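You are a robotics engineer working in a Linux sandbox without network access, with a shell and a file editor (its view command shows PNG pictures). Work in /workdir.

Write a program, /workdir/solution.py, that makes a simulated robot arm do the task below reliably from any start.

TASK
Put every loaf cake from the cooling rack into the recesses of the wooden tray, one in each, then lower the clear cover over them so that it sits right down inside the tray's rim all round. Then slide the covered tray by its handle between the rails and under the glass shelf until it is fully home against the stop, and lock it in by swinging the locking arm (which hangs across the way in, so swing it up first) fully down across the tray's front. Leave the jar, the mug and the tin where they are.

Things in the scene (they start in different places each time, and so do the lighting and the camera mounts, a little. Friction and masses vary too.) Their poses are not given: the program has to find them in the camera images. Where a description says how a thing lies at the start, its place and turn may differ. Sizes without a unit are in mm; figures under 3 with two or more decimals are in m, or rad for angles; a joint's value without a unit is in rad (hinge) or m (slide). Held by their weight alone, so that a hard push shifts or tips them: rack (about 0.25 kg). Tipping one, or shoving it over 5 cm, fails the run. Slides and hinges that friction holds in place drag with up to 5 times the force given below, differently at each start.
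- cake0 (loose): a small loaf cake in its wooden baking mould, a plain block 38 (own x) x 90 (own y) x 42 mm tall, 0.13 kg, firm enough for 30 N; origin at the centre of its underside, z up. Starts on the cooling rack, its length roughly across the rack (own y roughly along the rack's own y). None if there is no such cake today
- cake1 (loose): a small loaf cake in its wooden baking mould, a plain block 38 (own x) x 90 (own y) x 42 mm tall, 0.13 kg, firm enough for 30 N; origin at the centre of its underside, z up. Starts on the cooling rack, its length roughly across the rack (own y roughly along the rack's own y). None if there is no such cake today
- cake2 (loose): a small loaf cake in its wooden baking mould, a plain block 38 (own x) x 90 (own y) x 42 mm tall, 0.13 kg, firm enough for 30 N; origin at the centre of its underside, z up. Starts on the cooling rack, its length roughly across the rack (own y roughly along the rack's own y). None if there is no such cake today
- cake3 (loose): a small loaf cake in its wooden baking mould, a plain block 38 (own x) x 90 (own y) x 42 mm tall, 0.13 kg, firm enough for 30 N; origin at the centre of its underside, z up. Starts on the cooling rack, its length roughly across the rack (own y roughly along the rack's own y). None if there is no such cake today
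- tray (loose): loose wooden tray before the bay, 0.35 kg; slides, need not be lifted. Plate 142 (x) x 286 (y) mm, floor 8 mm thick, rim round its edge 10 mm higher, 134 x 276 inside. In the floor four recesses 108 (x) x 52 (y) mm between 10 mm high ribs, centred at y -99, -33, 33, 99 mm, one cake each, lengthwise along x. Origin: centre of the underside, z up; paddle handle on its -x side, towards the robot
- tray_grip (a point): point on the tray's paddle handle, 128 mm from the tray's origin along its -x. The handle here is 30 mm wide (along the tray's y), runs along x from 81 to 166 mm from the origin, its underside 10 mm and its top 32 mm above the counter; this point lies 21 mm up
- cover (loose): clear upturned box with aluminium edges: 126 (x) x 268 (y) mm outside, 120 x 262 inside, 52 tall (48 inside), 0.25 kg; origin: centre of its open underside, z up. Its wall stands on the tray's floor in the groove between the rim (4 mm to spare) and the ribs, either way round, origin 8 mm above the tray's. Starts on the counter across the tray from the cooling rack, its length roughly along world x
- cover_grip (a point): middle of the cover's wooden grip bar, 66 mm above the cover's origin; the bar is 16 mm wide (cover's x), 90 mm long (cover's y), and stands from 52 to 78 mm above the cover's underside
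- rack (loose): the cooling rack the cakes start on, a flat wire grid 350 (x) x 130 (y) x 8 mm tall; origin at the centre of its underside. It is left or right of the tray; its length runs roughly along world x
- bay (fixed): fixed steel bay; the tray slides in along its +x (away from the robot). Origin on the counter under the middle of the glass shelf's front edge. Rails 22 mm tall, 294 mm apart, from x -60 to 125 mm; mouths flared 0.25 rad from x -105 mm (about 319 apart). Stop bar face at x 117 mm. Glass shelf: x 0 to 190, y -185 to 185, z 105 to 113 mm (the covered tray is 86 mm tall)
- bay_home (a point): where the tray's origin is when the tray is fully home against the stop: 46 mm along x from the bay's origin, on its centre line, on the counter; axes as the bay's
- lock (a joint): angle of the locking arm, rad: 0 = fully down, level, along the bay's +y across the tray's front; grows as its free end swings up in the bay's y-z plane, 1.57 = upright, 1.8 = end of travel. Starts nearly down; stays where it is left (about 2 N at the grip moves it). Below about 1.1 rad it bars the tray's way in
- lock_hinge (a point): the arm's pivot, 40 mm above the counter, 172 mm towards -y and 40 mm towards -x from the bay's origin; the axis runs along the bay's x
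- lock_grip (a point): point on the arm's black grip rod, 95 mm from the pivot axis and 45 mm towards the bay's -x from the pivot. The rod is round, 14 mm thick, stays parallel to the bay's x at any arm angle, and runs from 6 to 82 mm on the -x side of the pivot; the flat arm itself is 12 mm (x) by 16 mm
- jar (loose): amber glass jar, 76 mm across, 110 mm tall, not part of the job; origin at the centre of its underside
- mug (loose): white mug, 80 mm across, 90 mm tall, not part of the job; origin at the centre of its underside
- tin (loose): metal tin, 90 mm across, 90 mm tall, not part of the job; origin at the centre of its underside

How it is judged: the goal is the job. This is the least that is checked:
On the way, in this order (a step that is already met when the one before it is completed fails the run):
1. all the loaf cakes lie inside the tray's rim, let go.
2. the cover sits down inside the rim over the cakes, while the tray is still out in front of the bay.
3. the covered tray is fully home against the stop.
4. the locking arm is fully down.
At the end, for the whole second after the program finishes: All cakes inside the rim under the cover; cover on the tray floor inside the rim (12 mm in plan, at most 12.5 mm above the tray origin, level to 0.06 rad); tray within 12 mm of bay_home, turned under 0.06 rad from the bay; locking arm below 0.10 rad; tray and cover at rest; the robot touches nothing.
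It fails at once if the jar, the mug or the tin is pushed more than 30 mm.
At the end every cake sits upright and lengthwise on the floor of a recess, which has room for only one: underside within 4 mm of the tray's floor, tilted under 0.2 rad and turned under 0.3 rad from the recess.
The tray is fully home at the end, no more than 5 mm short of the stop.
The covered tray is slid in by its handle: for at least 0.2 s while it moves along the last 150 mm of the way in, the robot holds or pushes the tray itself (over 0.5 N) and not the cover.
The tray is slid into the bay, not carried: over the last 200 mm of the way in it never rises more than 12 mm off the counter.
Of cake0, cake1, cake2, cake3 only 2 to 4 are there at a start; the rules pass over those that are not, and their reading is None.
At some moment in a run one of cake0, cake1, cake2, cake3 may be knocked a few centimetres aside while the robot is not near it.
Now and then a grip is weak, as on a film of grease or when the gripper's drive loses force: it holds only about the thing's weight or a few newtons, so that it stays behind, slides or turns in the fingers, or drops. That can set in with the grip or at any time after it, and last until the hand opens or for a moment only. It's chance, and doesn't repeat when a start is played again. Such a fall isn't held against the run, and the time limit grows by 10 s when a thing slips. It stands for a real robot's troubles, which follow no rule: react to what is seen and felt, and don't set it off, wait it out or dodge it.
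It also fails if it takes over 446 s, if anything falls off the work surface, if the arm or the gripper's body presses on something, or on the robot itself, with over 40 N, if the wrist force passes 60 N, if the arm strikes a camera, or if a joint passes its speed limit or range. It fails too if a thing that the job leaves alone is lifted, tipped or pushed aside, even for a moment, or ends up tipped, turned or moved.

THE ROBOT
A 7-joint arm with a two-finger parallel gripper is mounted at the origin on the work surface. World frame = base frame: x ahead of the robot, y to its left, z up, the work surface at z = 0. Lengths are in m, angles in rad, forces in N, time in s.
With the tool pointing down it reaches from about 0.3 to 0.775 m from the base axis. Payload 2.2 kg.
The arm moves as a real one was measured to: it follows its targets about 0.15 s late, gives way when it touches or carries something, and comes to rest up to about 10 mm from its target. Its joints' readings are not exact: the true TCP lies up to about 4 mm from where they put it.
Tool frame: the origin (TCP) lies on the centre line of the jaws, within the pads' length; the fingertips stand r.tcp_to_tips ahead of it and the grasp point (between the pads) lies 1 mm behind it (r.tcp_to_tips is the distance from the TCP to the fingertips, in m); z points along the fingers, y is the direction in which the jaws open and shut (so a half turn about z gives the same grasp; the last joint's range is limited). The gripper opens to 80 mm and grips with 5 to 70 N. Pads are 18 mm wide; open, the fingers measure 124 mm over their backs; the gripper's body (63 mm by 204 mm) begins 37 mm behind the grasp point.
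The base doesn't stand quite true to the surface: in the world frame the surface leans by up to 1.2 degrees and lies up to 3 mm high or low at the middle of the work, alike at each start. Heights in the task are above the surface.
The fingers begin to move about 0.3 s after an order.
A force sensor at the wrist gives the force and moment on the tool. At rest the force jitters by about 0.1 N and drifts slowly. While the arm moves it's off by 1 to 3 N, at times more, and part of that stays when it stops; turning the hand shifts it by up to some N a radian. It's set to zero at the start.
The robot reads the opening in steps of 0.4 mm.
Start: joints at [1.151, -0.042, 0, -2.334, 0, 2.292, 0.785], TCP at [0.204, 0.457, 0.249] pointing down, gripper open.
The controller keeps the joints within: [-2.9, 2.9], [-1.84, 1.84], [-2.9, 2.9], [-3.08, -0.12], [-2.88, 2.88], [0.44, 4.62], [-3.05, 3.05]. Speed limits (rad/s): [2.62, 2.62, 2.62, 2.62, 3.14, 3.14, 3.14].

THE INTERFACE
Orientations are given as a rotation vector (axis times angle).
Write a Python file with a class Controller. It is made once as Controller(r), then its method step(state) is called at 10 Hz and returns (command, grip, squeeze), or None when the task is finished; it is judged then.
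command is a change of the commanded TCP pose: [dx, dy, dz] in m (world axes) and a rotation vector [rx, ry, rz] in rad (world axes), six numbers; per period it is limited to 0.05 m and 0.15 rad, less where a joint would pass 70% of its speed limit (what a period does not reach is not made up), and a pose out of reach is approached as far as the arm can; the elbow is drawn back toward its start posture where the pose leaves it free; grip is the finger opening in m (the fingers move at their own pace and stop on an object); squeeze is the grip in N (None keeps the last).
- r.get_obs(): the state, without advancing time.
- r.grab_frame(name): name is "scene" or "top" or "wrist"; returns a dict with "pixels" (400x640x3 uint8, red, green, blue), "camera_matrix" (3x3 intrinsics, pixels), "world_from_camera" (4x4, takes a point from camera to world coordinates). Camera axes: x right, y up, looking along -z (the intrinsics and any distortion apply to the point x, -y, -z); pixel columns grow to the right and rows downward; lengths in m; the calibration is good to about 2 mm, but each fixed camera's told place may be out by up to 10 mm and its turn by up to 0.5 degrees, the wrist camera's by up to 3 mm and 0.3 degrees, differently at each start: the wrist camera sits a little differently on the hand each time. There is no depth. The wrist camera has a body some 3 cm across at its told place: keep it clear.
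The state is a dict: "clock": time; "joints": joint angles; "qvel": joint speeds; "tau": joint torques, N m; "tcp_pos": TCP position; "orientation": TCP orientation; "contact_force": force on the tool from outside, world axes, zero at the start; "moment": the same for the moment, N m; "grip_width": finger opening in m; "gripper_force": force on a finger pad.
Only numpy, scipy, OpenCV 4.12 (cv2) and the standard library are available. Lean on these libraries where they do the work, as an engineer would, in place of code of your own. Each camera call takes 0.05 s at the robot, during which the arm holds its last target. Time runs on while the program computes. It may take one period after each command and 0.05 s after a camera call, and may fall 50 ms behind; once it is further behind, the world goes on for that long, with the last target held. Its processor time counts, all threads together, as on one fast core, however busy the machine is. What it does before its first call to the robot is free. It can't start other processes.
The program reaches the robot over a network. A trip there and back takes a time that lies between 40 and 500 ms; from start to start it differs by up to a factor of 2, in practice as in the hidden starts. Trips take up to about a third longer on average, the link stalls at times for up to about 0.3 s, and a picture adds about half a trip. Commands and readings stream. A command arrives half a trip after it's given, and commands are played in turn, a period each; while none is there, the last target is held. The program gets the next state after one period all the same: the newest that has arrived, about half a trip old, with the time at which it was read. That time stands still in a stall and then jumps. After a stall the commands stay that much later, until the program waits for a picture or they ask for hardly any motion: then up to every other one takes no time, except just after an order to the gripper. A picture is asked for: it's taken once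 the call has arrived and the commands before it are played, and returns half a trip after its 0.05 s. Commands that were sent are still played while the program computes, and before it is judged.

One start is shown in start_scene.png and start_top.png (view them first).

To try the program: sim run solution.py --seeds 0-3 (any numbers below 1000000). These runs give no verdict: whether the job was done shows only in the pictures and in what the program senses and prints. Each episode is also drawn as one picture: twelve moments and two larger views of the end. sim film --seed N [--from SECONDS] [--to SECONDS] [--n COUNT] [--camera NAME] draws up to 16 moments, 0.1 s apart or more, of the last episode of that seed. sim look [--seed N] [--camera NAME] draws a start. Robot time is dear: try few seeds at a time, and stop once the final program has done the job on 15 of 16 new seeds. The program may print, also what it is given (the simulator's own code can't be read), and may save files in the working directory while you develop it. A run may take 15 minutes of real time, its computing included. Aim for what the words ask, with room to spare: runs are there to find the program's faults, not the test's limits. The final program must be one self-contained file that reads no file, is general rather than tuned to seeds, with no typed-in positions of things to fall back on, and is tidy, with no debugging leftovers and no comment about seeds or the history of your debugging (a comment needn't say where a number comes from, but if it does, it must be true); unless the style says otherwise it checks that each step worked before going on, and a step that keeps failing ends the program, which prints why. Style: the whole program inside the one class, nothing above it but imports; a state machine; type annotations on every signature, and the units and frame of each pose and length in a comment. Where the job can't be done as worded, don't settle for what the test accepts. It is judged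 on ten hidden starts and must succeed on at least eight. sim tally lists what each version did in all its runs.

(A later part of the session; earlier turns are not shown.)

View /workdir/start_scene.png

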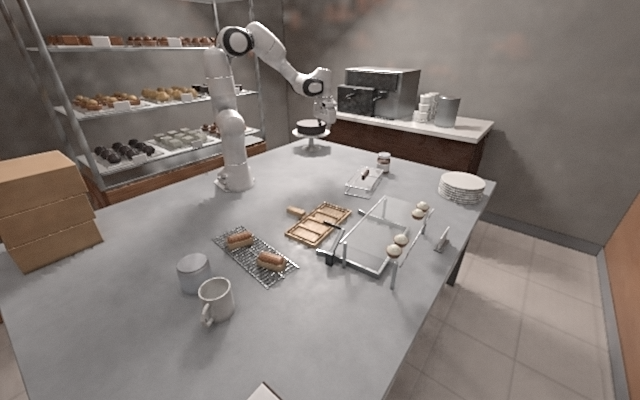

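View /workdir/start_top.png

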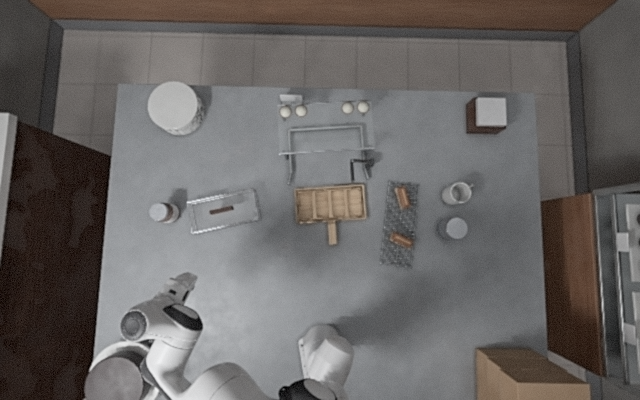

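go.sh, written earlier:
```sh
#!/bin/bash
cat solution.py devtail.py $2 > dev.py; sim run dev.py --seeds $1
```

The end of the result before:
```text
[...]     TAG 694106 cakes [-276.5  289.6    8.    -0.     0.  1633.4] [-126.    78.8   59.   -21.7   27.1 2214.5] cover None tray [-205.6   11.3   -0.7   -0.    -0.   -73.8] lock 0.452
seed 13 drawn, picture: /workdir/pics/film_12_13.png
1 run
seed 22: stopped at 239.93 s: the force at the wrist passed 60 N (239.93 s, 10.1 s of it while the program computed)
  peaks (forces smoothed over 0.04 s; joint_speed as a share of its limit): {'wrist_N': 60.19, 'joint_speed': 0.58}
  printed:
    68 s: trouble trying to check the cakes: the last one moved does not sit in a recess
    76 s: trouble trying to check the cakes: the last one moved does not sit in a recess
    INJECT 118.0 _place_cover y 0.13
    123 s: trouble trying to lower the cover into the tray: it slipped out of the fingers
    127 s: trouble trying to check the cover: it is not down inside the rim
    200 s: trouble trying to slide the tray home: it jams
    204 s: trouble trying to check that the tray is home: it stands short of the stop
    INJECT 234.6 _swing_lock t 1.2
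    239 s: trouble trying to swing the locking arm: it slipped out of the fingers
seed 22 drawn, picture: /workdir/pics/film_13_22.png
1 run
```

```bash
cd /workdir && cat -n solution.py | sed -n 1,520p
```

```bash
cd /workdir && cat go.sh injf.sh devtail.py fr.py lg.py rp.py ed.py; ls; sim tally
```

```text
     1	from __future__ import annotations
     2	
     3	import itertools
     4	from collections import Counter
     5	from collections.abc import Callable, Generator, Sequence
     6	from enum import Enum
     7	from typing import Any, NamedTuple
     8	
     9	import cv2
    10	import numpy as np
    11	from scipy.optimize import least_squares, linear_sum_assignment
    12	from scipy.spatial.transform import Rotation
    13	
    14	
    15	class Controller:
    16	    """Loads the cakes into the tray, covers it, slides it into the bay and locks it in.
    17	
    18	    Lengths are in m, angles in rad, forces in N and times in s unless a comment says otherwise.
    19	    A pose is a 4x4 matrix, a pose vector is (x, y, z, roll, pitch, yaw). Both are in the counter
    20	    frame unless a comment says otherwise. The frames are:
    21	      counter  the world frame, leant and raised so that z = 0 is the work surface;
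    22	      hand     origin at the TCP, z from the fingers to the wrist, y along the jaws' travel;
    23	      cake     origin at the centre of the underside, z up, x along its length;
    24	      cover    origin at the centre of the underside, z up, x along its length;
    25	      tray     origin at the centre of the underside, z up, handle towards -x;
    26	      bay      origin on the counter under the shelf's front edge, z up, x along the way in.
    27	
    28	    Each state is a generator that yields one command a period and returns the next state.
    29	    """
    30	
    31	    class State(Enum):
    32	        CALIBRATE = "find the tray and the bay"
    33	        SURVEY = "survey the counter"
    34	        PICK_CAKE = "pick up a cake"
    35	        NUDGE_CAKE = "push a cake into the open"
    36	        PLACE_CAKE = "put a cake into a recess"
    37	        CHECK_CAKES = "check the cakes"
    38	        SWING_LOCK = "swing the locking arm"
    39	        CHECK_LOCK = "check the locking arm"
    40	        PICK_COVER = "pick up the cover"
    41	        PLACE_COVER = "lower the cover into the tray"
    42	        RETURN_COVER = "put the cover back on the counter"
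    43	        CHECK_COVER = "check the cover"
    44	        SLIDE_TRAY = "slide the tray home"
    45	        FIND_TRAY = "find the covered tray"
    46	        CHECK_HOME = "check that the tray is home"
    47	        DONE = "finish"
    48	        GIVE_UP = "give up"
    49	
    50	    class Setback(Exception):
    51	        """A step did not work; the message says why."""
    52	
    53	    class View(NamedTuple):
    54	        intrinsics: np.ndarray          # 3x3, pixels
    55	        camera: np.ndarray              # told pose of the camera, world frame
    56	        cues: dict[str, np.ndarray]     # images in grey levels, NaN where the fingers are
    57	        on_wrist: bool
    58	
    59	    class Fit(NamedTuple):
    60	        values: np.ndarray              # the fitted parameters
    61	        matched: np.ndarray             # per outline: share of its visible part that lies on an edge
    62	        visible: np.ndarray             # per outline: share that is in the picture
    63	
    64	    class Grip(NamedTuple):
    65	        pose: np.ndarray                # of the hand
    66	        opening: float
    67	        cramped: bool                   # the hand would touch something else
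    68	        cost: float
    69	
    70	    PERIOD = 0.1
    71	    MAX_FAILURES = 7                    # of any one state
    72	    SMALL_SPREAD = np.array([0.003, 0.003, 0.003, 0.04, 0.04, 0.03])    # pose vector: the error of a good guess
    73	
    74	    # Hand, in the hand frame.
    75	    TOOL_FROM_HAND = np.diag([1.0, -1.0, -1.0, 1.0])
    76	    FULL_OPENING = 0.08
    77	    MID_TURN, MAX_TURN = np.pi / 4, 2.75    # yaw about the arm's plane: mid-range of the last joint, and usable swing
    78	    TURN_RATE = 1.3                     # rad/s
    79	    TRAVEL_HEIGHT = 0.17                # TCP above the counter
    80	
    81	    # Cake, in the cake frame.
    82	    CAKE_SIZE = np.array([0.090, 0.038, 0.042])
    83	    CAKE_GRIP_Z = 0.030
    84	    CAKE_SQUEEZE = 20.0
    85	    RACK_TOP = 0.008                    # above the counter
    86	
    87	    # Tray, in the tray frame.
    88	    FLOOR_Z, RIM_Z = 0.008, 0.018
    89	    RECESS_Y = (-0.099, -0.033, 0.033, 0.099)
    90	    HANDLE_GRIP = (-0.135, 0.0, 0.024)
    91	    HANDLE_WIDTH = 0.030
    92	
    93	    # Cover, in the cover frame.
    94	    BAR_GRIP_Z = 0.067
    95	    BAR_WIDTH = 0.016
    96	
    97	    # Bay and locking arm, in the bay frame.
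    98	    HOME_X = 0.046
    99	    LINE_UP_X = -0.195                  # tray origin, with the tray clear of the rails' mouths
   100	    HINGE = (-0.040, -0.172, 0.040)
   101	    LOCK_RADIUS = 0.095
   102	    ROD_GRIP_X = -0.092
   103	    ROD_WIDTH = 0.014
   104	    LOCK_UP, LOCK_CLEAR, LOCK_SHUT = 1.65, 1.3, 0.05    # angles: aimed for, accepted as up, accepted as down
   105	
   106	    def __init__(self, r: Any) -> None:
   107	        self.robot = r
   108	        self.obs = r.get_obs()
   109	        self._build_models()
   110	
   111	        self.ground = np.eye(4)         # counter frame in the world frame
   112	        self.mount = np.eye(4)          # told wrist camera in the hand frame
   113	        self.mount_fix = np.eye(4)      # true wrist camera in the frame of the told one
   114	        self.top_fix = np.eye(4)        # shift of the top camera, counter frame
   115	        self.wood_hue: dict[bool, float] = {}   # the tray's (R-G)/(G-B), by whether the camera is the wrist's
   116	        self.lag = 1.0                  # from a command to the reading that shows it carried out
   117	
   118	        self.parked = self._hand()
   119	        self.aim = self._vector(self.parked)    # pose vector that the hand should be at
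   120	        self.trim = np.zeros(6)                 # added to the aim, to make up for friction and sag
   121	        self.sent = self.parked                 # commanded hand pose, world frame
   122	        self.last_moved = self.obs["clock"]     # when the command last changed
   123	        self.opening, self.squeeze = self.FULL_OPENING, self.CAKE_SQUEEZE
   124	        self.held_width: float | None = None    # opening while something is gripped
   125	        self.in_hand: np.ndarray | None = None  # pose of the carried thing, hand frame
   126	
   127	        self.top_frame: dict[str, Any] | None = None
   128	        self.tray = self.bay = self.cover = self.cover_start = np.eye(4)
   129	        self.cakes: list[np.ndarray] = []
   130	        self.cake_index = 0             # the cake being moved
   131	        self.bystanders: list[np.ndarray] = []  # point clouds of the jar, the mug and the tin
   132	        self.lock = 0.0                 # angle of the locking arm
   133	        self.tray_home = False
   134	
   135	        self.state = self.State.CALIBRATE
   136	        self.failures: Counter = Counter()      # by state
   137	        self.machine = self._run()
   138	
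   139	    def step(self, state: dict[str, Any]) -> tuple[np.ndarray, float, float] | None:
   140	        self.obs = state
   141	        command = next(self.machine, None)
   142	        return None if command is None else (command, self.opening, self.squeeze)
   143	
   144	    # ------------------------------------------------------------------ state machine
   145	
   146	    def _run(self) -> Generator[np.ndarray, None, None]:
   147	        state = self.State
   148	        table = {   # state: (its work, the state that follows a setback in it)
   149	            state.CALIBRATE: (self._calibrate, state.CALIBRATE),
   150	            state.SURVEY: (self._survey, state.SURVEY),
   151	            state.PICK_CAKE: (self._pick_cake, state.PICK_CAKE),
   152	            state.NUDGE_CAKE: (self._nudge_cake, state.PICK_CAKE),
   153	            state.PLACE_CAKE: (self._place_cake, state.CHECK_CAKES),
   154	            state.CHECK_CAKES: (self._check_cakes, state.SURVEY),
   155	            state.SWING_LOCK: (self._swing_lock, state.CHECK_LOCK),
   156	            state.CHECK_LOCK: (self._check_lock, state.CHECK_LOCK),
   157	            state.PICK_COVER: (self._pick_cover, state.PICK_COVER),
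   158	            state.PLACE_COVER: (self._place_cover, state.CHECK_COVER),
   159	            state.RETURN_COVER: (self._return_cover, state.CHECK_COVER),
   160	            state.CHECK_COVER: (self._check_cover, state.CHECK_COVER),
   161	            state.SLIDE_TRAY: (self._slide_tray, state.FIND_TRAY),
   162	            state.FIND_TRAY: (self._find_tray, state.FIND_TRAY),
   163	            state.CHECK_HOME: (self._check_home, state.FIND_TRAY),
   164	        }
   165	        while self.state in table:
   166	            work, fallback = table[self.state]
   167	            try:
   168	                self.state = yield from work()
   169	            except self.Setback as reason:
   170	                yield from self._back_off()
   171	                self.state = self._retry(str(reason), fallback)
   172	        if self.state is state.DONE:
   173	            print(f"{self.obs['clock']:.0f} s: done; {len(self.cakes)} cakes are covered, home and locked in")
   174	        else:
   175	            yield from self._back_off()
   176	
   177	    def _retry(self, reason: str, following: State) -> State:
   178	        """Counts a failure of the present state; returns the state to go on with."""
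   179	        self.failures[self.state] += 1
   180	        print(f"{self.obs['clock']:.0f} s: trouble trying to {self.state.value}: {reason}")
   181	        if self.failures[self.state] < self.MAX_FAILURES:
   182	            return following
   183	        print(f"Giving up after {self.MAX_FAILURES} failures to {self.state.value}: {reason}")
   184	        return self.State.GIVE_UP
   185	
   186	    def _calibrate(self) -> Generator[np.ndarray, None, State]:
   187	        """Views the tray from two opposite sides, which tells the camera's mount and the counter's lean."""
   188	        yield from self._travel(self.parked)
   189	        started = self.robot.get_obs()["clock"]
   190	        self.top_frame = self.robot.grab_frame("top")
   191	        wrist_frame = self.robot.grab_frame("wrist")
   192	        self.obs = self.robot.get_obs()
   193	        self.lag = 0.4 + min((self.obs["clock"] - started) / 3, 0.7)    # two pictures take three trips
   194	        self.mount = np.linalg.inv(self.ground @ self._hand()) @ wrist_frame["world_from_camera"]
   195	
   196	        self.top_fix = np.eye(4)
   197	        rough = self._search_tray(self._view(self.top_frame, False), self._pose(0.5), 0.3)
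   198	        self._learn_wood(self.top_frame, False, rough)
   199	        views = [(yield from self._look(rough @ self._pose(0.0, 0.0, 0.21)))]
   200	        self.tray = self._search_tray(views[0], rough, 0.06)
   201	        self._fit_tray(views[:1], lean=0.01)
   202	        self._learn_wood(self.robot.grab_frame("wrist"), True, self.tray)
   203	        for x, yaw in ((0.10, 0.0), (0.09, np.pi), (0.0, np.pi)):      # tray frame
   204	            views.append((yield from self._look(self.tray @ self._pose(x, 0.0, 0.21, yaw=yaw))))
   205	        self._fit_mount([views[0], views[2], views[3]])
   206	        self.top_fix = self._pose(*(self.tray - rough)[:2, 3])
   207	        self._find_bay(views[1:3])
   208	        return self.State.SURVEY
   209	
   210	    def _survey(self) -> Generator[np.ndarray, None, State]:
   211	        """Finds the loose things roughly, in a picture from above with the arm out of the way."""
   212	        if self.top_frame is None:
   213	            yield from self._travel(self.parked)
   214	            self.top_frame = self.robot.grab_frame("top")
   215	        view, self.top_frame = self._view(self.top_frame, False), None
   216	        if self.cakes:
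   217	            self._recount_cakes(view)
   218	        else:
   219	            self._take_stock(view)
   220	        return self.State.PICK_CAKE
   221	
   222	    def _pick_cake(self) -> Generator[np.ndarray, None, State]:
   223	        loose = [i for i, cake in enumerate(self.cakes) if self._recess_of(cake) is None]
   224	        if not loose:
   225	            return self.State.CHECK_CAKES
   226	        grips = {i: self._plan_grip(i, self.cakes[i]) for i in loose}
   227	        self.cake_index = index = min(loose, key=lambda i: grips[i].cost + self._distance(self.cakes[i], self.tray))
   228	        views = yield from self._look_twice(self._above(grips[index].pose, self.TRAVEL_HEIGHT), 0.03)
   229	        if index not in self._find_cakes(views, self.cakes[index]):
   230	            return self._retry("it is not where it was last seen", self.State.SURVEY)
   231	        if self._recess_of(self.cakes[index]) is not None:
   232	            return self.State.CHECK_CAKES
   233	        grip = self._plan_grip(index, self.cakes[index])
   234	        if grip.cramped:
   235	            return self._retry("there is no room for the hand", self.State.NUDGE_CAKE)
   236	
   237	        yield from self._travel(self._above(grip.pose, self.TRAVEL_HEIGHT))
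   238	        yield from self._move(grip.pose @ self._pose(z=0.045))
   239	        yield from self._wait(0.3)
   240	        cake, fit = self._fit_pose([self._picture()], self.cakes[index], self.cake_parts, self.SMALL_SPREAD, (5, 3, 2.5))
   241	        if fit.matched[:2].mean() < 0.5 or self._distance(cake, self.cakes[index]) > 0.005:
   242	            raise self.Setback("it has moved")
   243	        yield from self._take(grip.pose, grip.opening, self.CAKE_SIZE[1] + 0.002, self.CAKE_SQUEEZE, 0.035)
   244	        self._note_in_hand(self.cakes[index])
   245	        return self.State.PLACE_CAKE
   246	
   247	    def _nudge_cake(self) -> Generator[np.ndarray, None, State]:
   248	        """Pushes a cake, with shut fingers, to where it can be gripped."""
   249	        start, end, moved = self._plan_nudge(self.cake_index)
   250	        self.opening = 0.0
   251	        yield from self._travel(self._above(start, self.TRAVEL_HEIGHT))
   252	        yield from self._move(start @ self._pose(z=0.045), 0.2)
   253	        yield from self._settle(0.002, 0.03)
   254	        if (yield from self._move(start, 0.04, limit=7.0)):
   255	            raise self.Setback("the hand meets something on its way down")
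   256	        self.cakes[self.cake_index] = moved
   257	        yield from self._move(end, 0.04, limit=7.0)
   258	        yield from self._move(self._pose(*0.15 * (start - end)[:2, 3], 0.05) @ self._pose(*self.aim), 0.1)
   259	        return self.State.PICK_CAKE
   260	
   261	    def _place_cake(self) -> Generator[np.ndarray, None, State]:
   262	        index = self.cake_index
   263	        seat = self.tray @ self._pose(0.0, self._choose_recess(), self.FLOOR_Z)
   264	        try:
   265	            seat = yield from self._carry(seat, self.held_cake_parts, self.cake_block, self._obstacles(cake=index),
< truncated lines 266-298 >
...       """Hand pose with the rod lying depth behind the TCP; the camera keeps away from the shelf."""
   299	            _, y, z = self._apply(self._lock_frame(np.eye(4), angle), np.array([0.0, self.LOCK_RADIUS, 0.0]))   # bay frame
   300	            return self.bay @ self._pose(self.ROD_GRIP_X, y, z - depth, yaw=np.pi)
   301	
   302	        # As the rod turns between the pads it rolls towards the fingertips, so the grip starts deep.
   303	        angles = np.linspace(self.lock, 0.0 if self.tray_home else self.LOCK_UP, 20)
   304	        arc = [grip(angle, depth) for angle, depth in zip(angles, np.linspace(0.004, 0.0, 20))]
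   305	        yield from self._travel(self._above(arc[0], max(self.TRAVEL_HEIGHT, arc[0][2, 3] + 0.045)))
   306	        yield from self._take(arc[0], 0.04, self.ROD_WIDTH, 25.0, 0.025)
   307	        if (yield from self._follow(arc, 0.05, limit=32.0)):
   308	            raise self.Setback("it is blocked")
   309	        if self.tray_home:      # the arm gives way to the hinge's friction, so press on until the end is felt
   310	            yield from self._move(self._pose(z=-0.04) @ arc[-1], 0.012, limit=9.0)
   311	        yield from self._release(0.02)
   312	        return self.State.CHECK_LOCK
   313	
   314	    def _check_lock(self) -> Generator[np.ndarray, None, State]:
   315	        views = yield from self._look_twice(self.bay @ self._pose(-0.08, -0.01, 0.24, yaw=np.pi), 0.06)
   316	        self._fit_lock(views)
   317	        if (self.lock > self.LOCK_SHUT) if self.tray_home else (self.lock < self.LOCK_CLEAR):
   318	            return self._retry(f"it stands at {self.lock:.2f} rad", self.State.SWING_LOCK)
   319	        if not self.tray_home:
   320	            return self.State.CHECK_CAKES
   321	        self._fit_tray(views)
   322	        return self.State.DONE if self._tray_is_home() else self._retry("the tray has moved", self.State.CHECK_HOME)
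   323	
   324	    def _pick_cover(self) -> Generator[np.ndarray, None, State]:
   325	        yield from self._find_cover()
   326	        grip = self._nearer_way_round(self.cover @ self._pose(z=self.BAR_GRIP_Z))
   327	        yield from self._travel(self._above(grip, self.TRAVEL_HEIGHT))
   328	        yield from self._take(grip, 0.045, self.BAR_WIDTH, 50.0, 0.03)
   329	        self._note_in_hand(self.cover)
   330	        return self.State.RETURN_COVER if self._cover_is_over_tray() else self.State.PLACE_COVER
   331	
   332	    def _place_cover(self) -> Generator[np.ndarray, None, State]:
   333	        seat = self.tray @ self._pose(z=self.FLOOR_Z, yaw=np.pi / 2)
   334	        try:
   335	            seat = yield from self._carry(seat, self.cover_parts, self.cover_block, self._obstacles(cover=False),
   336	                                          (0.066, 0.10, 0.125))
   337	            for height, tolerance in ((0.052, 0.002), (0.017, 0.0007)):    # underside above its seat
   338	                yield from self._wait()
   339	                self._fit_in_hand(self.cover_parts)
   340	                goal = seat @ np.linalg.inv(self.in_hand)
   341	                if (yield from self._move(self._pose(z=height) @ goal, 0.05, limit=6.0)):
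   342	                    return self._retry("it meets something above the rim", self.State.RETURN_COVER)
   343	                yield from self._settle(tolerance, 7 * tolerance)
   344	            short = yield from self._lower(goal, 0.003)
   345	        finally:
   346	            self.cover = self._hand() @ self.in_hand
   347	        if short > 0.005:
   348	            return self._retry(f"it stops {short * 1000:.0f} mm above the tray's floor", self.State.RETURN_COVER)
   349	        yield from self._release(0.02)
   350	        return self.State.CHECK_COVER
   351	
   352	    def _return_cover(self) -> Generator[np.ndarray, None, State]:
   353	        """Clears the tray of a cover that is not seated, so that the tray and the cakes can be looked at again."""
   354	        try:
   355	            spot = yield from self._carry(self.cover_start, self.cover_parts, self.cover_block,
   356	                                          self._obstacles(cover=False), (0.075, 0.10, 0.125))
   357	            goal = spot @ np.linalg.inv(self.in_hand)
   358	            yield from self._move(self._pose(z=0.02) @ goal, 0.1)
   359	            yield from self._settle(0.003, 0.03)
   360	            yield from self._lower(goal, 0.005)
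   361	        finally:
   362	            self.cover = self._hand() @ self.in_hand
   363	        yield from self._release(0.02)
   364	        return self.State.CHECK_CAKES
   365	
   366	    def _check_cover(self) -> Generator[np.ndarray, None, State]:
   367	        yield from self._find_cover()
   368	        if not self._cover_is_over_tray():
   369	            return self.State.CHECK_CAKES
   370	        x, y, z, roll, pitch, _ = self._vector(np.linalg.inv(self.tray) @ self.cover)
   371	        if max(abs(x), abs(y)) > 0.012 or z > self.FLOOR_Z + 0.003 or max(abs(roll), abs(pitch)) > 0.03:
   372	            return self._retry("it is not down inside the rim", self.State.PICK_COVER)
   373	        return self.State.SLIDE_TRAY
   374	
   375	    def _slide_tray(self) -> Generator[np.ndarray, None, State]:
   376	        offset = self._pose(*self.HANDLE_GRIP, yaw=np.pi)   # tray frame; the camera keeps away from the shelf
   377	
   378	        def push_to(x: float, speed: float) -> Generator[np.ndarray, None, None]:
   379	            """Brings the tray's origin to x on the bay's centre line."""
   380	            if (yield from self._move(self.bay @ self._pose(x) @ offset, speed, turn_rate=0.15, limit=20.0)):
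   381	                raise self.Setback("it jams")
   382	
   383	        yield from self._travel(self._above(self.tray @ offset, self.TRAVEL_HEIGHT))
   384	        yield from self._take(self.tray @ offset, 0.055, self.HANDLE_WIDTH, 70.0, 0.035)
   385	        start, side, _, _, _, turn = self._vector(np.linalg.inv(self.bay) @ self.tray)
   386	        try:
   387	            if start < self.LINE_UP_X + 0.04 or abs(side) > 0.008 or abs(turn) > 0.05:
   388	                yield from push_to(min(start, self.LINE_UP_X), 0.03)
   389	                yield from push_to(self.LINE_UP_X + 0.025, 0.05)
   390	                yield from self._settle(0.002, 0.01, tries=3)
   391	            if start < self.HOME_X - 0.015:
   392	                yield from push_to(self.HOME_X - 0.01, 0.05)
   393	            yield from self._move(self.bay @ self._pose(self.HOME_X + 0.025) @ offset, 0.012, limit=9.0)
   394	        finally:
   395	            self.tray = self._flat(self._hand() @ np.linalg.inv(offset))
   396	        yield from self._release(0.025)
   397	        return self.State.CHECK_HOME
   398	
   399	    def _find_tray(self) -> Generator[np.ndarray, None, State]:
   400	        """Looks from high up for the covered tray, which may have stayed anywhere along the way in."""
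   401	        view = yield from self._look(self.bay @ self._pose(-0.18, 0.0, 0.33, yaw=np.pi))
   402	        self.tray = self._search_tray(view, self.bay @ self._pose(-0.08), 0.16)
   403	        return self.State.CHECK_HOME
   404	
   405	    def _check_home(self) -> Generator[np.ndarray, None, State]:
   406	        view = yield from self._look(self.tray @ self._pose(-0.10, 0.0, 0.2, yaw=np.pi))
   407	        self._fit_tray([view])
   408	        if not self._tray_is_home():
   409	            return self._retry("it stands short of the stop", self.State.SLIDE_TRAY)
   410	        self.tray_home = True
   411	        return self.State.SWING_LOCK
   412	
   413	    # ------------------------------------------------------------------ steps shared by the states
   414	
   415	    def _find_cover(self) -> Generator[np.ndarray, None, None]:
   416	        """Looks down on where the cover was last known to be, and measures its pose."""
   417	        self._fit_cover((yield from self._look_twice(self._above(self._nearer_way_round(self.cover), 0.22), 0.035)))
   418	
   419	    def _take(self, grip: np.ndarray, opening: float, width: float, squeeze: float,
   420	              standoff: float) -> Generator[np.ndarray, None, None]:
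   421	        """Comes down to the grip pose from the standoff, and shuts the fingers on a thing of the width."""
   422	        self.opening = opening
   423	        yield from self._move(grip @ self._pose(z=standoff), 0.2)
   424	        yield from self._settle(0.002, 0.025)
   425	        if (yield from self._move(grip, 0.05, limit=8.0)):
   426	            raise self.Setback("the hand meets something on its way down")
   427	        yield from self._settle(0.0025, 0.03, tries=1)
   428	        self.squeeze = squeeze
   429	        yield from self._set_fingers(0.0)
   430	        if abs(self.obs["grip_width"] - width) > 0.006 or self.obs["gripper_force"] < squeeze / 2:
   431	            raise self.Setback(f"the fingers shut to {self.obs['grip_width'] * 1000:.0f} mm with {self.obs['gripper_force']:.0f} N")
   432	        self.held_width = self.obs["grip_width"]
   433	
   434	    def _note_in_hand(self, thing: np.ndarray) -> None:
   435	        """Notes how a thing just gripped at this pose sits in the hand; the jaws have centred it and lined it up."""
   436	        _, _, _, roll, pitch, yaw = self._vector(np.linalg.inv(self._hand()) @ thing)
   437	        gripped = np.linalg.inv(thing) @ self._hand()[:, 3]     # the TCP, in the thing's frame
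   438	        turn = self._pose(roll=roll, pitch=pitch, yaw=np.pi * np.round(yaw / np.pi))
   439	        self.in_hand = turn @ self._pose(-gripped[0], 0.0, -gripped[2])
   440	
   441	    def _carry(self, goal: np.ndarray, parts: Sequence[tuple[np.ndarray, str]], block: np.ndarray, obstacles: np.ndarray,
   442	               heights: Sequence[float]) -> Generator[np.ndarray, None, np.ndarray]:
   443	        """Brings the held thing over the goal pose, by the lowest clear way; returns the goal, turned as chosen."""
   444	        hand_on_thing = np.linalg.inv(self.in_hand)
   445	        start = self._hand() @ self.in_hand
   446	        blocks = np.concatenate([self._hand_blocks(self.held_width), [self._bounds(self._apply(self.in_hand, block))]])
   447	        towards = (goal - start)[:2, 3]
   448	        sidesteps = [np.zeros(2)] + [0.1 * np.sign(axis @ towards) * axis for axis in start[:2, :2].T]
   449	        ways = []
   450	        for end, height, sidestep in itertools.product((goal, goal @ self._pose(yaw=np.pi)), heights, sidesteps):
   451	            lifted = self._above(start, max(height, start[2, 3] + 0.012))
   452	            way = [p @ hand_on_thing for p in (lifted, self._pose(*sidestep) @ lifted, self._above(end, lifted[2, 3]))]
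   453	            if self._can_turn_to(way[-1]):
   454	                path = np.array([self._vector(p) for p in way])
   455	                samples = np.vstack([np.linspace(path[0], path[1], 4), np.linspace(path[1], path[2], 14)])
   456	                crowding = sum(max(0.012 - self._clearance(self._pose(*v), blocks, obstacles), 0.0) for v in samples)
   457	                cost = 30 * crowding + height + 0.02 * abs(path[2, 5] - path[0, 5]) + 0.1 * np.linalg.norm(sidestep)
   458	                ways.append((cost, way, end))
   459	        _, way, end = min(ways, key=lambda option: option[0])
   460	        yield from self._move(way[0], 0.1)
   461	        yield from self._wait(0.2)
   462	        self._fit_in_hand(parts)
   463	        slip = self._vector(self.in_hand @ hand_on_thing)
   464	        if np.abs(slip[:3]).max() > 0.005 or abs(slip[4]) > 0.12:
   465	            raise self.Setback("it slides in the fingers as it is lifted")
   466	        yield from self._follow(way[1:], 0.2, turn_rate=0.9)
   467	        return end
   468	
   469	    def _lower(self, goal: np.ndarray, overrun: float) -> Generator[np.ndarray, None, float]:
   470	        """Lowers the hand until its load is borne, at most overrun past the goal; returns its height over the goal."""
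   471	        yield from self._move(self._pose(z=-overrun) @ goal, 0.02, limit=5.0)
   472	        yield from self._wait()
   473	        return float(self._hand()[2, 3] - goal[2, 3])
   474	
   475	    def _release(self, gap: float) -> Generator[np.ndarray, None, None]:
   476	        """Takes the strain off the arm, opens the fingers by the gap and lifts them off the thing."""
   477	        self.held_width = self.in_hand = None
   478	        self._relax()
   479	        yield from self._wait(0.2)
   480	        yield from self._set_fingers(min(self.obs["grip_width"] + gap, self.FULL_OPENING))
   481	        yield from self._move(self._pose(z=0.035) @ self._pose(*self.aim), 0.1)
   482	
   483	    def _back_off(self) -> Generator[np.ndarray, None, None]:
   484	        """After a setback: sets down what is still carried, lets go and lifts the hand clear."""
   485	        carrying = self.in_hand is not None and self._grip_holds()
   486	        self.held_width = None
   487	        yield from self._wait()
   488	        if carrying:
   489	            drop = (self._hand() @ self.in_hand)[2, 3]
   490	            yield from self._lower(self._pose(z=-drop) @ self._hand(), 0.0)
   491	        if self.opening == 0.0:
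   492	            yield from self._release(0.012)
   493	        yield from self._move(self._above(self._pose(*self.aim), max(self.aim[2], 0.13)), 0.15)
   494	
   495	    # ------------------------------------------------------------------ motion
   496	
   497	    def _hand(self) -> np.ndarray:
   498	        """The hand's pose as last read."""
   499	        tool = np.eye(4)    # world frame
   500	        tool[:3, :3] = Rotation.from_rotvec(self.obs["orientation"]).as_matrix()
   501	        tool[:3, 3] = self.obs["tcp_pos"]
   502	        return np.linalg.inv(self.ground) @ tool @ self.TOOL_FROM_HAND
   503	
   504	    def _grip_holds(self) -> bool:
   505	        return self.held_width is None or self.obs["grip_width"] > self.held_width - 0.007
   506	
   507	    def _command(self) -> Generator[np.ndarray, None, None]:
   508	        """Spends one period commanding the trimmed aim."""
   509	        target = self.ground @ self._pose(*(self.aim + self.trim))  # world frame
   510	        turn = Rotation.from_matrix(target[:3, :3] @ self.sent[:3, :3].T).as_rotvec()
   511	        shift = (target - self.sent)[:3, 3]
   512	        self.sent = target
   513	        if np.abs(shift).max() > 1e-6 or np.abs(turn).max() > 1e-5:
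   514	            self.last_moved = self.obs["clock"]
   515	        yield np.concatenate([shift, turn])
   516	        if not self._grip_holds():
   517	            raise self.Setback("it slipped out of the fingers")
   518	
   519	    def _follow(self, poses: Sequence[np.ndarray], speed: float, turn_rate: float = TURN_RATE,
   520	                limit: float = np.inf) -> Generator[np.ndarray, None, bool]:
```

```text
#!/bin/bash
cat solution.py devtail.py $2 > dev.py; sim run dev.py --seeds $1
inj () 
{ 
    sed "s/__PLAN__/$2/" inj.py > inj_now.py;
    ./go.sh $1 inj_now.py
}


import pickle as _pk, os as _os, traceback as _tb
_Base = Controller
class _Rec:
    def __init__(s, r): s.r=r; s.tcp_to_tips=r.tcp_to_tips; s.frames=[]
    def get_obs(s): return s.r.get_obs()
    def grab_frame(s,n):
        f=dict(s.r.grab_frame(n)); f['name']=n; f['st']=s.r.get_obs(); f['fits']=[]; s.frames.append(f); return f
class Controller(_Base):
    def __init__(s,r):
        np.set_printoptions(precision=1,suppress=True,linewidth=200)
        s.rec=_Rec(r); s.log=[]; s.lines=[]; s.cur=''
        for n in ('_calibrate _survey _pick_cake _place_cake _check_cakes _swing_lock _find_tray _pick_cover _place_cover _return_cover _check_cover _slide_tray _lower_lock _back_off _right_cake _nudge_cake _check_home _check_lock').split():
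            if hasattr(s,n): setattr(s,n,s._wrap(n,getattr(s,n)))
        super().__init__(s.rec)
    def say(s,*a): s.lines.append('%.1f '%s.obs['clock']+' '.join(map(str,a)))
    def mm(s,T):
        v=s._vector(T); v[5]=(v[5]+np.pi)%(2*np.pi)-np.pi; return v*1000
    def _wrap(s,n,f):
        def g():
            s.cur=n; s.say('==',n)
            try: r=yield from f()
            except s.Setback as e: s.say('SETBACK',e); raise
            it=np.linalg.inv(s.tray)
            if n=='_calibrate': s.say('lag',round(s.lag,2),'ground',s.mm(s.ground),'fix',s.mm(s.mount_fix),'top',s.mm(s.top_fix)[:2],'tray',s.mm(s.tray),'bay',s.mm(s.bay),'rel',s.mm(np.linalg.inv(s.bay)@s.tray),'lock',round(s.lock,3),s.wood_hue)
            if n in('_check_cakes','_survey'): s.say(*[s.mm(it@c) for c in s.cakes]); s.fc=[s.mm(it@c) for c in s.cakes]
            if n=='_check_cover': s.say('cover',s.mm(it@s.cover)); s.fcov=s.mm(it@s.cover)
            if n in('_check_home','_check_lock','_find_tray','_slide_tray'): s.say('tray in bay',s.mm(np.linalg.inv(s.bay)@s.tray),'lock',round(s.lock,3))
            return r
        return g
    def _view(s,frame,w):
        v=super()._view(frame,w); v.cues['_f']=frame
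        frame['ctx']={k:getattr(s,k) for k in 'ground mount mount_fix top_fix wood_hue tray bay cover lock in_hand bystanders'.split()}; frame['ctx']['cakes']=list(s.cakes); frame['cur']=s.cur
        return v
    def _fit(s,outl,src,*a,**k):
        f=super()._fit(outl,src,*a,**k)
        for p,(v,c) in zip(outl(f.values),src): v.cues['_f']['fits'].append(p)
        s.say('  fit#%d'%(len(s.rec.frames)-1),[c for v,c in src][:3],(f.matched*100).astype(int),(f.visible*100).astype(int),f.values*1000)
        return f
    def _fit_in_hand(s,*a):
        super()._fit_in_hand(*a); s.say('  in hand',s.mm(s.in_hand))
    def _settle(s,*a,**k):
        t=s.obs['clock']; yield from super()._settle(*a,**k); s.say('  settle %.1fs'%(s.obs['clock']-t),(s._vector(s._hand())-s.aim)*1000)
    def _lower(s,*a,**k):
        f=s.obs['contact_force']; r=yield from super()._lower(*a,**k); s.say('  lowered %.1f'%(r*1000),s.obs['contact_force']-f,(s._vector(s._hand())-s.aim)*1000); return r
    def step(s,st):
        try: o=super().step(st)
        except Exception: print(_tb.format_exc()); o=None
        s.log.append((st,s.aim.copy(),s._vector(s._hand()),s.opening,s.cur))
        if o is None or (st['clock']>440 and not hasattr(s,'dumped')):
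            s.dumped=1
            tag='%06d'%(int(abs(s.rec.frames[0]['world_from_camera'][0,3])*1e8)%1000000)
            print('TAG',tag,'cakes',*getattr(s,'fc',[]),'cover',getattr(s,'fcov',None),'tray',s.mm(np.linalg.inv(s.bay)@s.tray),'lock',round(s.lock,3))
            open('data/%s.txt'%tag,'w').write('\n'.join(s.lines)+'\n')
            _pk.dump((s.log,s.rec.frames),open('data/%s.pkl'%tag,'wb'))
        return o
import sys,pickle,cv2,numpy as np
L,F=pickle.load(open(f'data/{sys.argv[1]}.pkl','rb'))
ids=[int(a) for a in sys.argv[2:]] or range(len(F))
z=1.5 if len(ids)<=6 else 1 if len(ids)<=15 else .6
I=[]
for i in ids:
    im=cv2.resize(F[i]['pixels'][...,::-1],None,fx=z,fy=z,interpolation=cv2.INTER_CUBIC)
    for p in F[i]['fits']: cv2.polylines(im,[np.int32((cv2.convexHull(p.astype(np.float32))*z+(z-1)/2)*16)],True,(0,255,0),1,cv2.LINE_AA,4)
    I.append(cv2.putText(im,f"{i} {F[i].get('cur','')} {F[i]['st']['clock']:.0f}",(5,18),0,.55,(0,255,255),1))
n={1.5:2,1:3,.6:5}[z]
I+=[0*I[0]]*(-len(I)%n)
cv2.imwrite('m.png',np.vstack([np.hstack(I[i:i+n]) for i in range(0,len(I),n)]))
import sys,pickle,numpy as np
np.set_printoptions(precision=1,suppress=True,linewidth=200)
L,F=pickle.load(open(f'data/{sys.argv[1]}.pkl','rb'))
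a,b=map(float,sys.argv[2:4]); k=int(sys.argv[4]) if len(sys.argv)>4 else 2
for st,aim,h,op,cur in [l for l in L if a<=l[0]['clock']<=b][::k]:
    print('%.1f'%st['clock'],aim[[0,1,2,5]]*1000,(h-aim)*1000,'F',st['contact_force'],'M',st['moment']*10,'w %.1f/%.0f gf %.1f'%(st['grip_width']*1000,op*1000,st['gripper_force']))
import pickle,cv2,numpy as np,time,glob
from solution import Controller
from proto import show
np.set_printoptions(precision=1,suppress=True,linewidth=200)
def load(tag): return pickle.load(open(f'data/{tag}.pkl','rb'))[1]
def ctl(f):
    class Rb:
        tcp_to_tips=.008
        def get_obs(s): return f['st']
    c=Controller(Rb())
    for k,v in f['ctx'].items(): setattr(c,k,list(v) if k=='cakes' else v)
    return c,c._view(f,f['name']=='wrist')
def mm(c,T):
    v=c._vector(T); v[5]=(v[5]+np.pi)%(2*np.pi)-np.pi; return v*1000
class Ed:
    def __init__(s,f='solution.py'): s.f=f; s.s=open(f).read()
    def rep(s,a,b):
        assert a in s.s,a
        s.s=s.s.replace(a,b)
    def between(s,a,b,new):
        i=s.s.index(a); j=s.s.index(b,i); s.s=s.s[:i]+new+s.s[j:]
    def save(s): open(s.f,'w').write(s.s)
data
dev.py
devtail.py
ed.py
fr.py
go.sh
inj.py
inj_now.py
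injf.sh
lg.py
m.png
m2.png
m3.png
pics
probe.py
proto.py
rp.py
solution.py
start_scene.png
start_top.png
t1.py
t2.py
t3.py
t4.py
t5.py
t6.py
t7.py
t8.py
t9.py
tops
version 1, probe.py: 1 runs, on seeds 1; peak wrist force 0 N, highest fall 0 mm, largest shift of a thing to be left alone 0 mm
version 2, probe.py: 1 runs, on seeds 1; peak wrist force 2 N, highest fall 0 mm, largest shift of a thing to be left alone 0 mm
version 3, dev.py: 1 runs, on seeds 1; peak wrist force 39 N, highest fall 0 mm, largest shift of a thing to be left alone 0 mm
version 4, dev.py: 2 runs, on seeds 2,4; peak wrist force 20 N, highest fall 1 mm, largest shift of a thing to be left alone 0 mm
version 5, dev.py: 4 runs, on seeds 7,9,23,43; peak wrist force 28 N, highest fall 3 mm, largest shift of a thing to be left alone 35 mm
version 6, dev.py: 2 runs, on seeds 7,43; peak wrist force 20 N, highest fall 1 mm, largest shift of a thing to be left alone 3 mm
version 7, dev.py: 1 runs, on seeds 13; peak wrist force 3 N, highest fall 24 mm, largest shift of a thing to be left alone 0 mm
version 8, dev.py: 1 runs, on seeds 22; peak wrist force 60 N, highest fall 6 mm, largest shift of a thing to be left alone 0 mm
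The program as it stands hasn't run.
```

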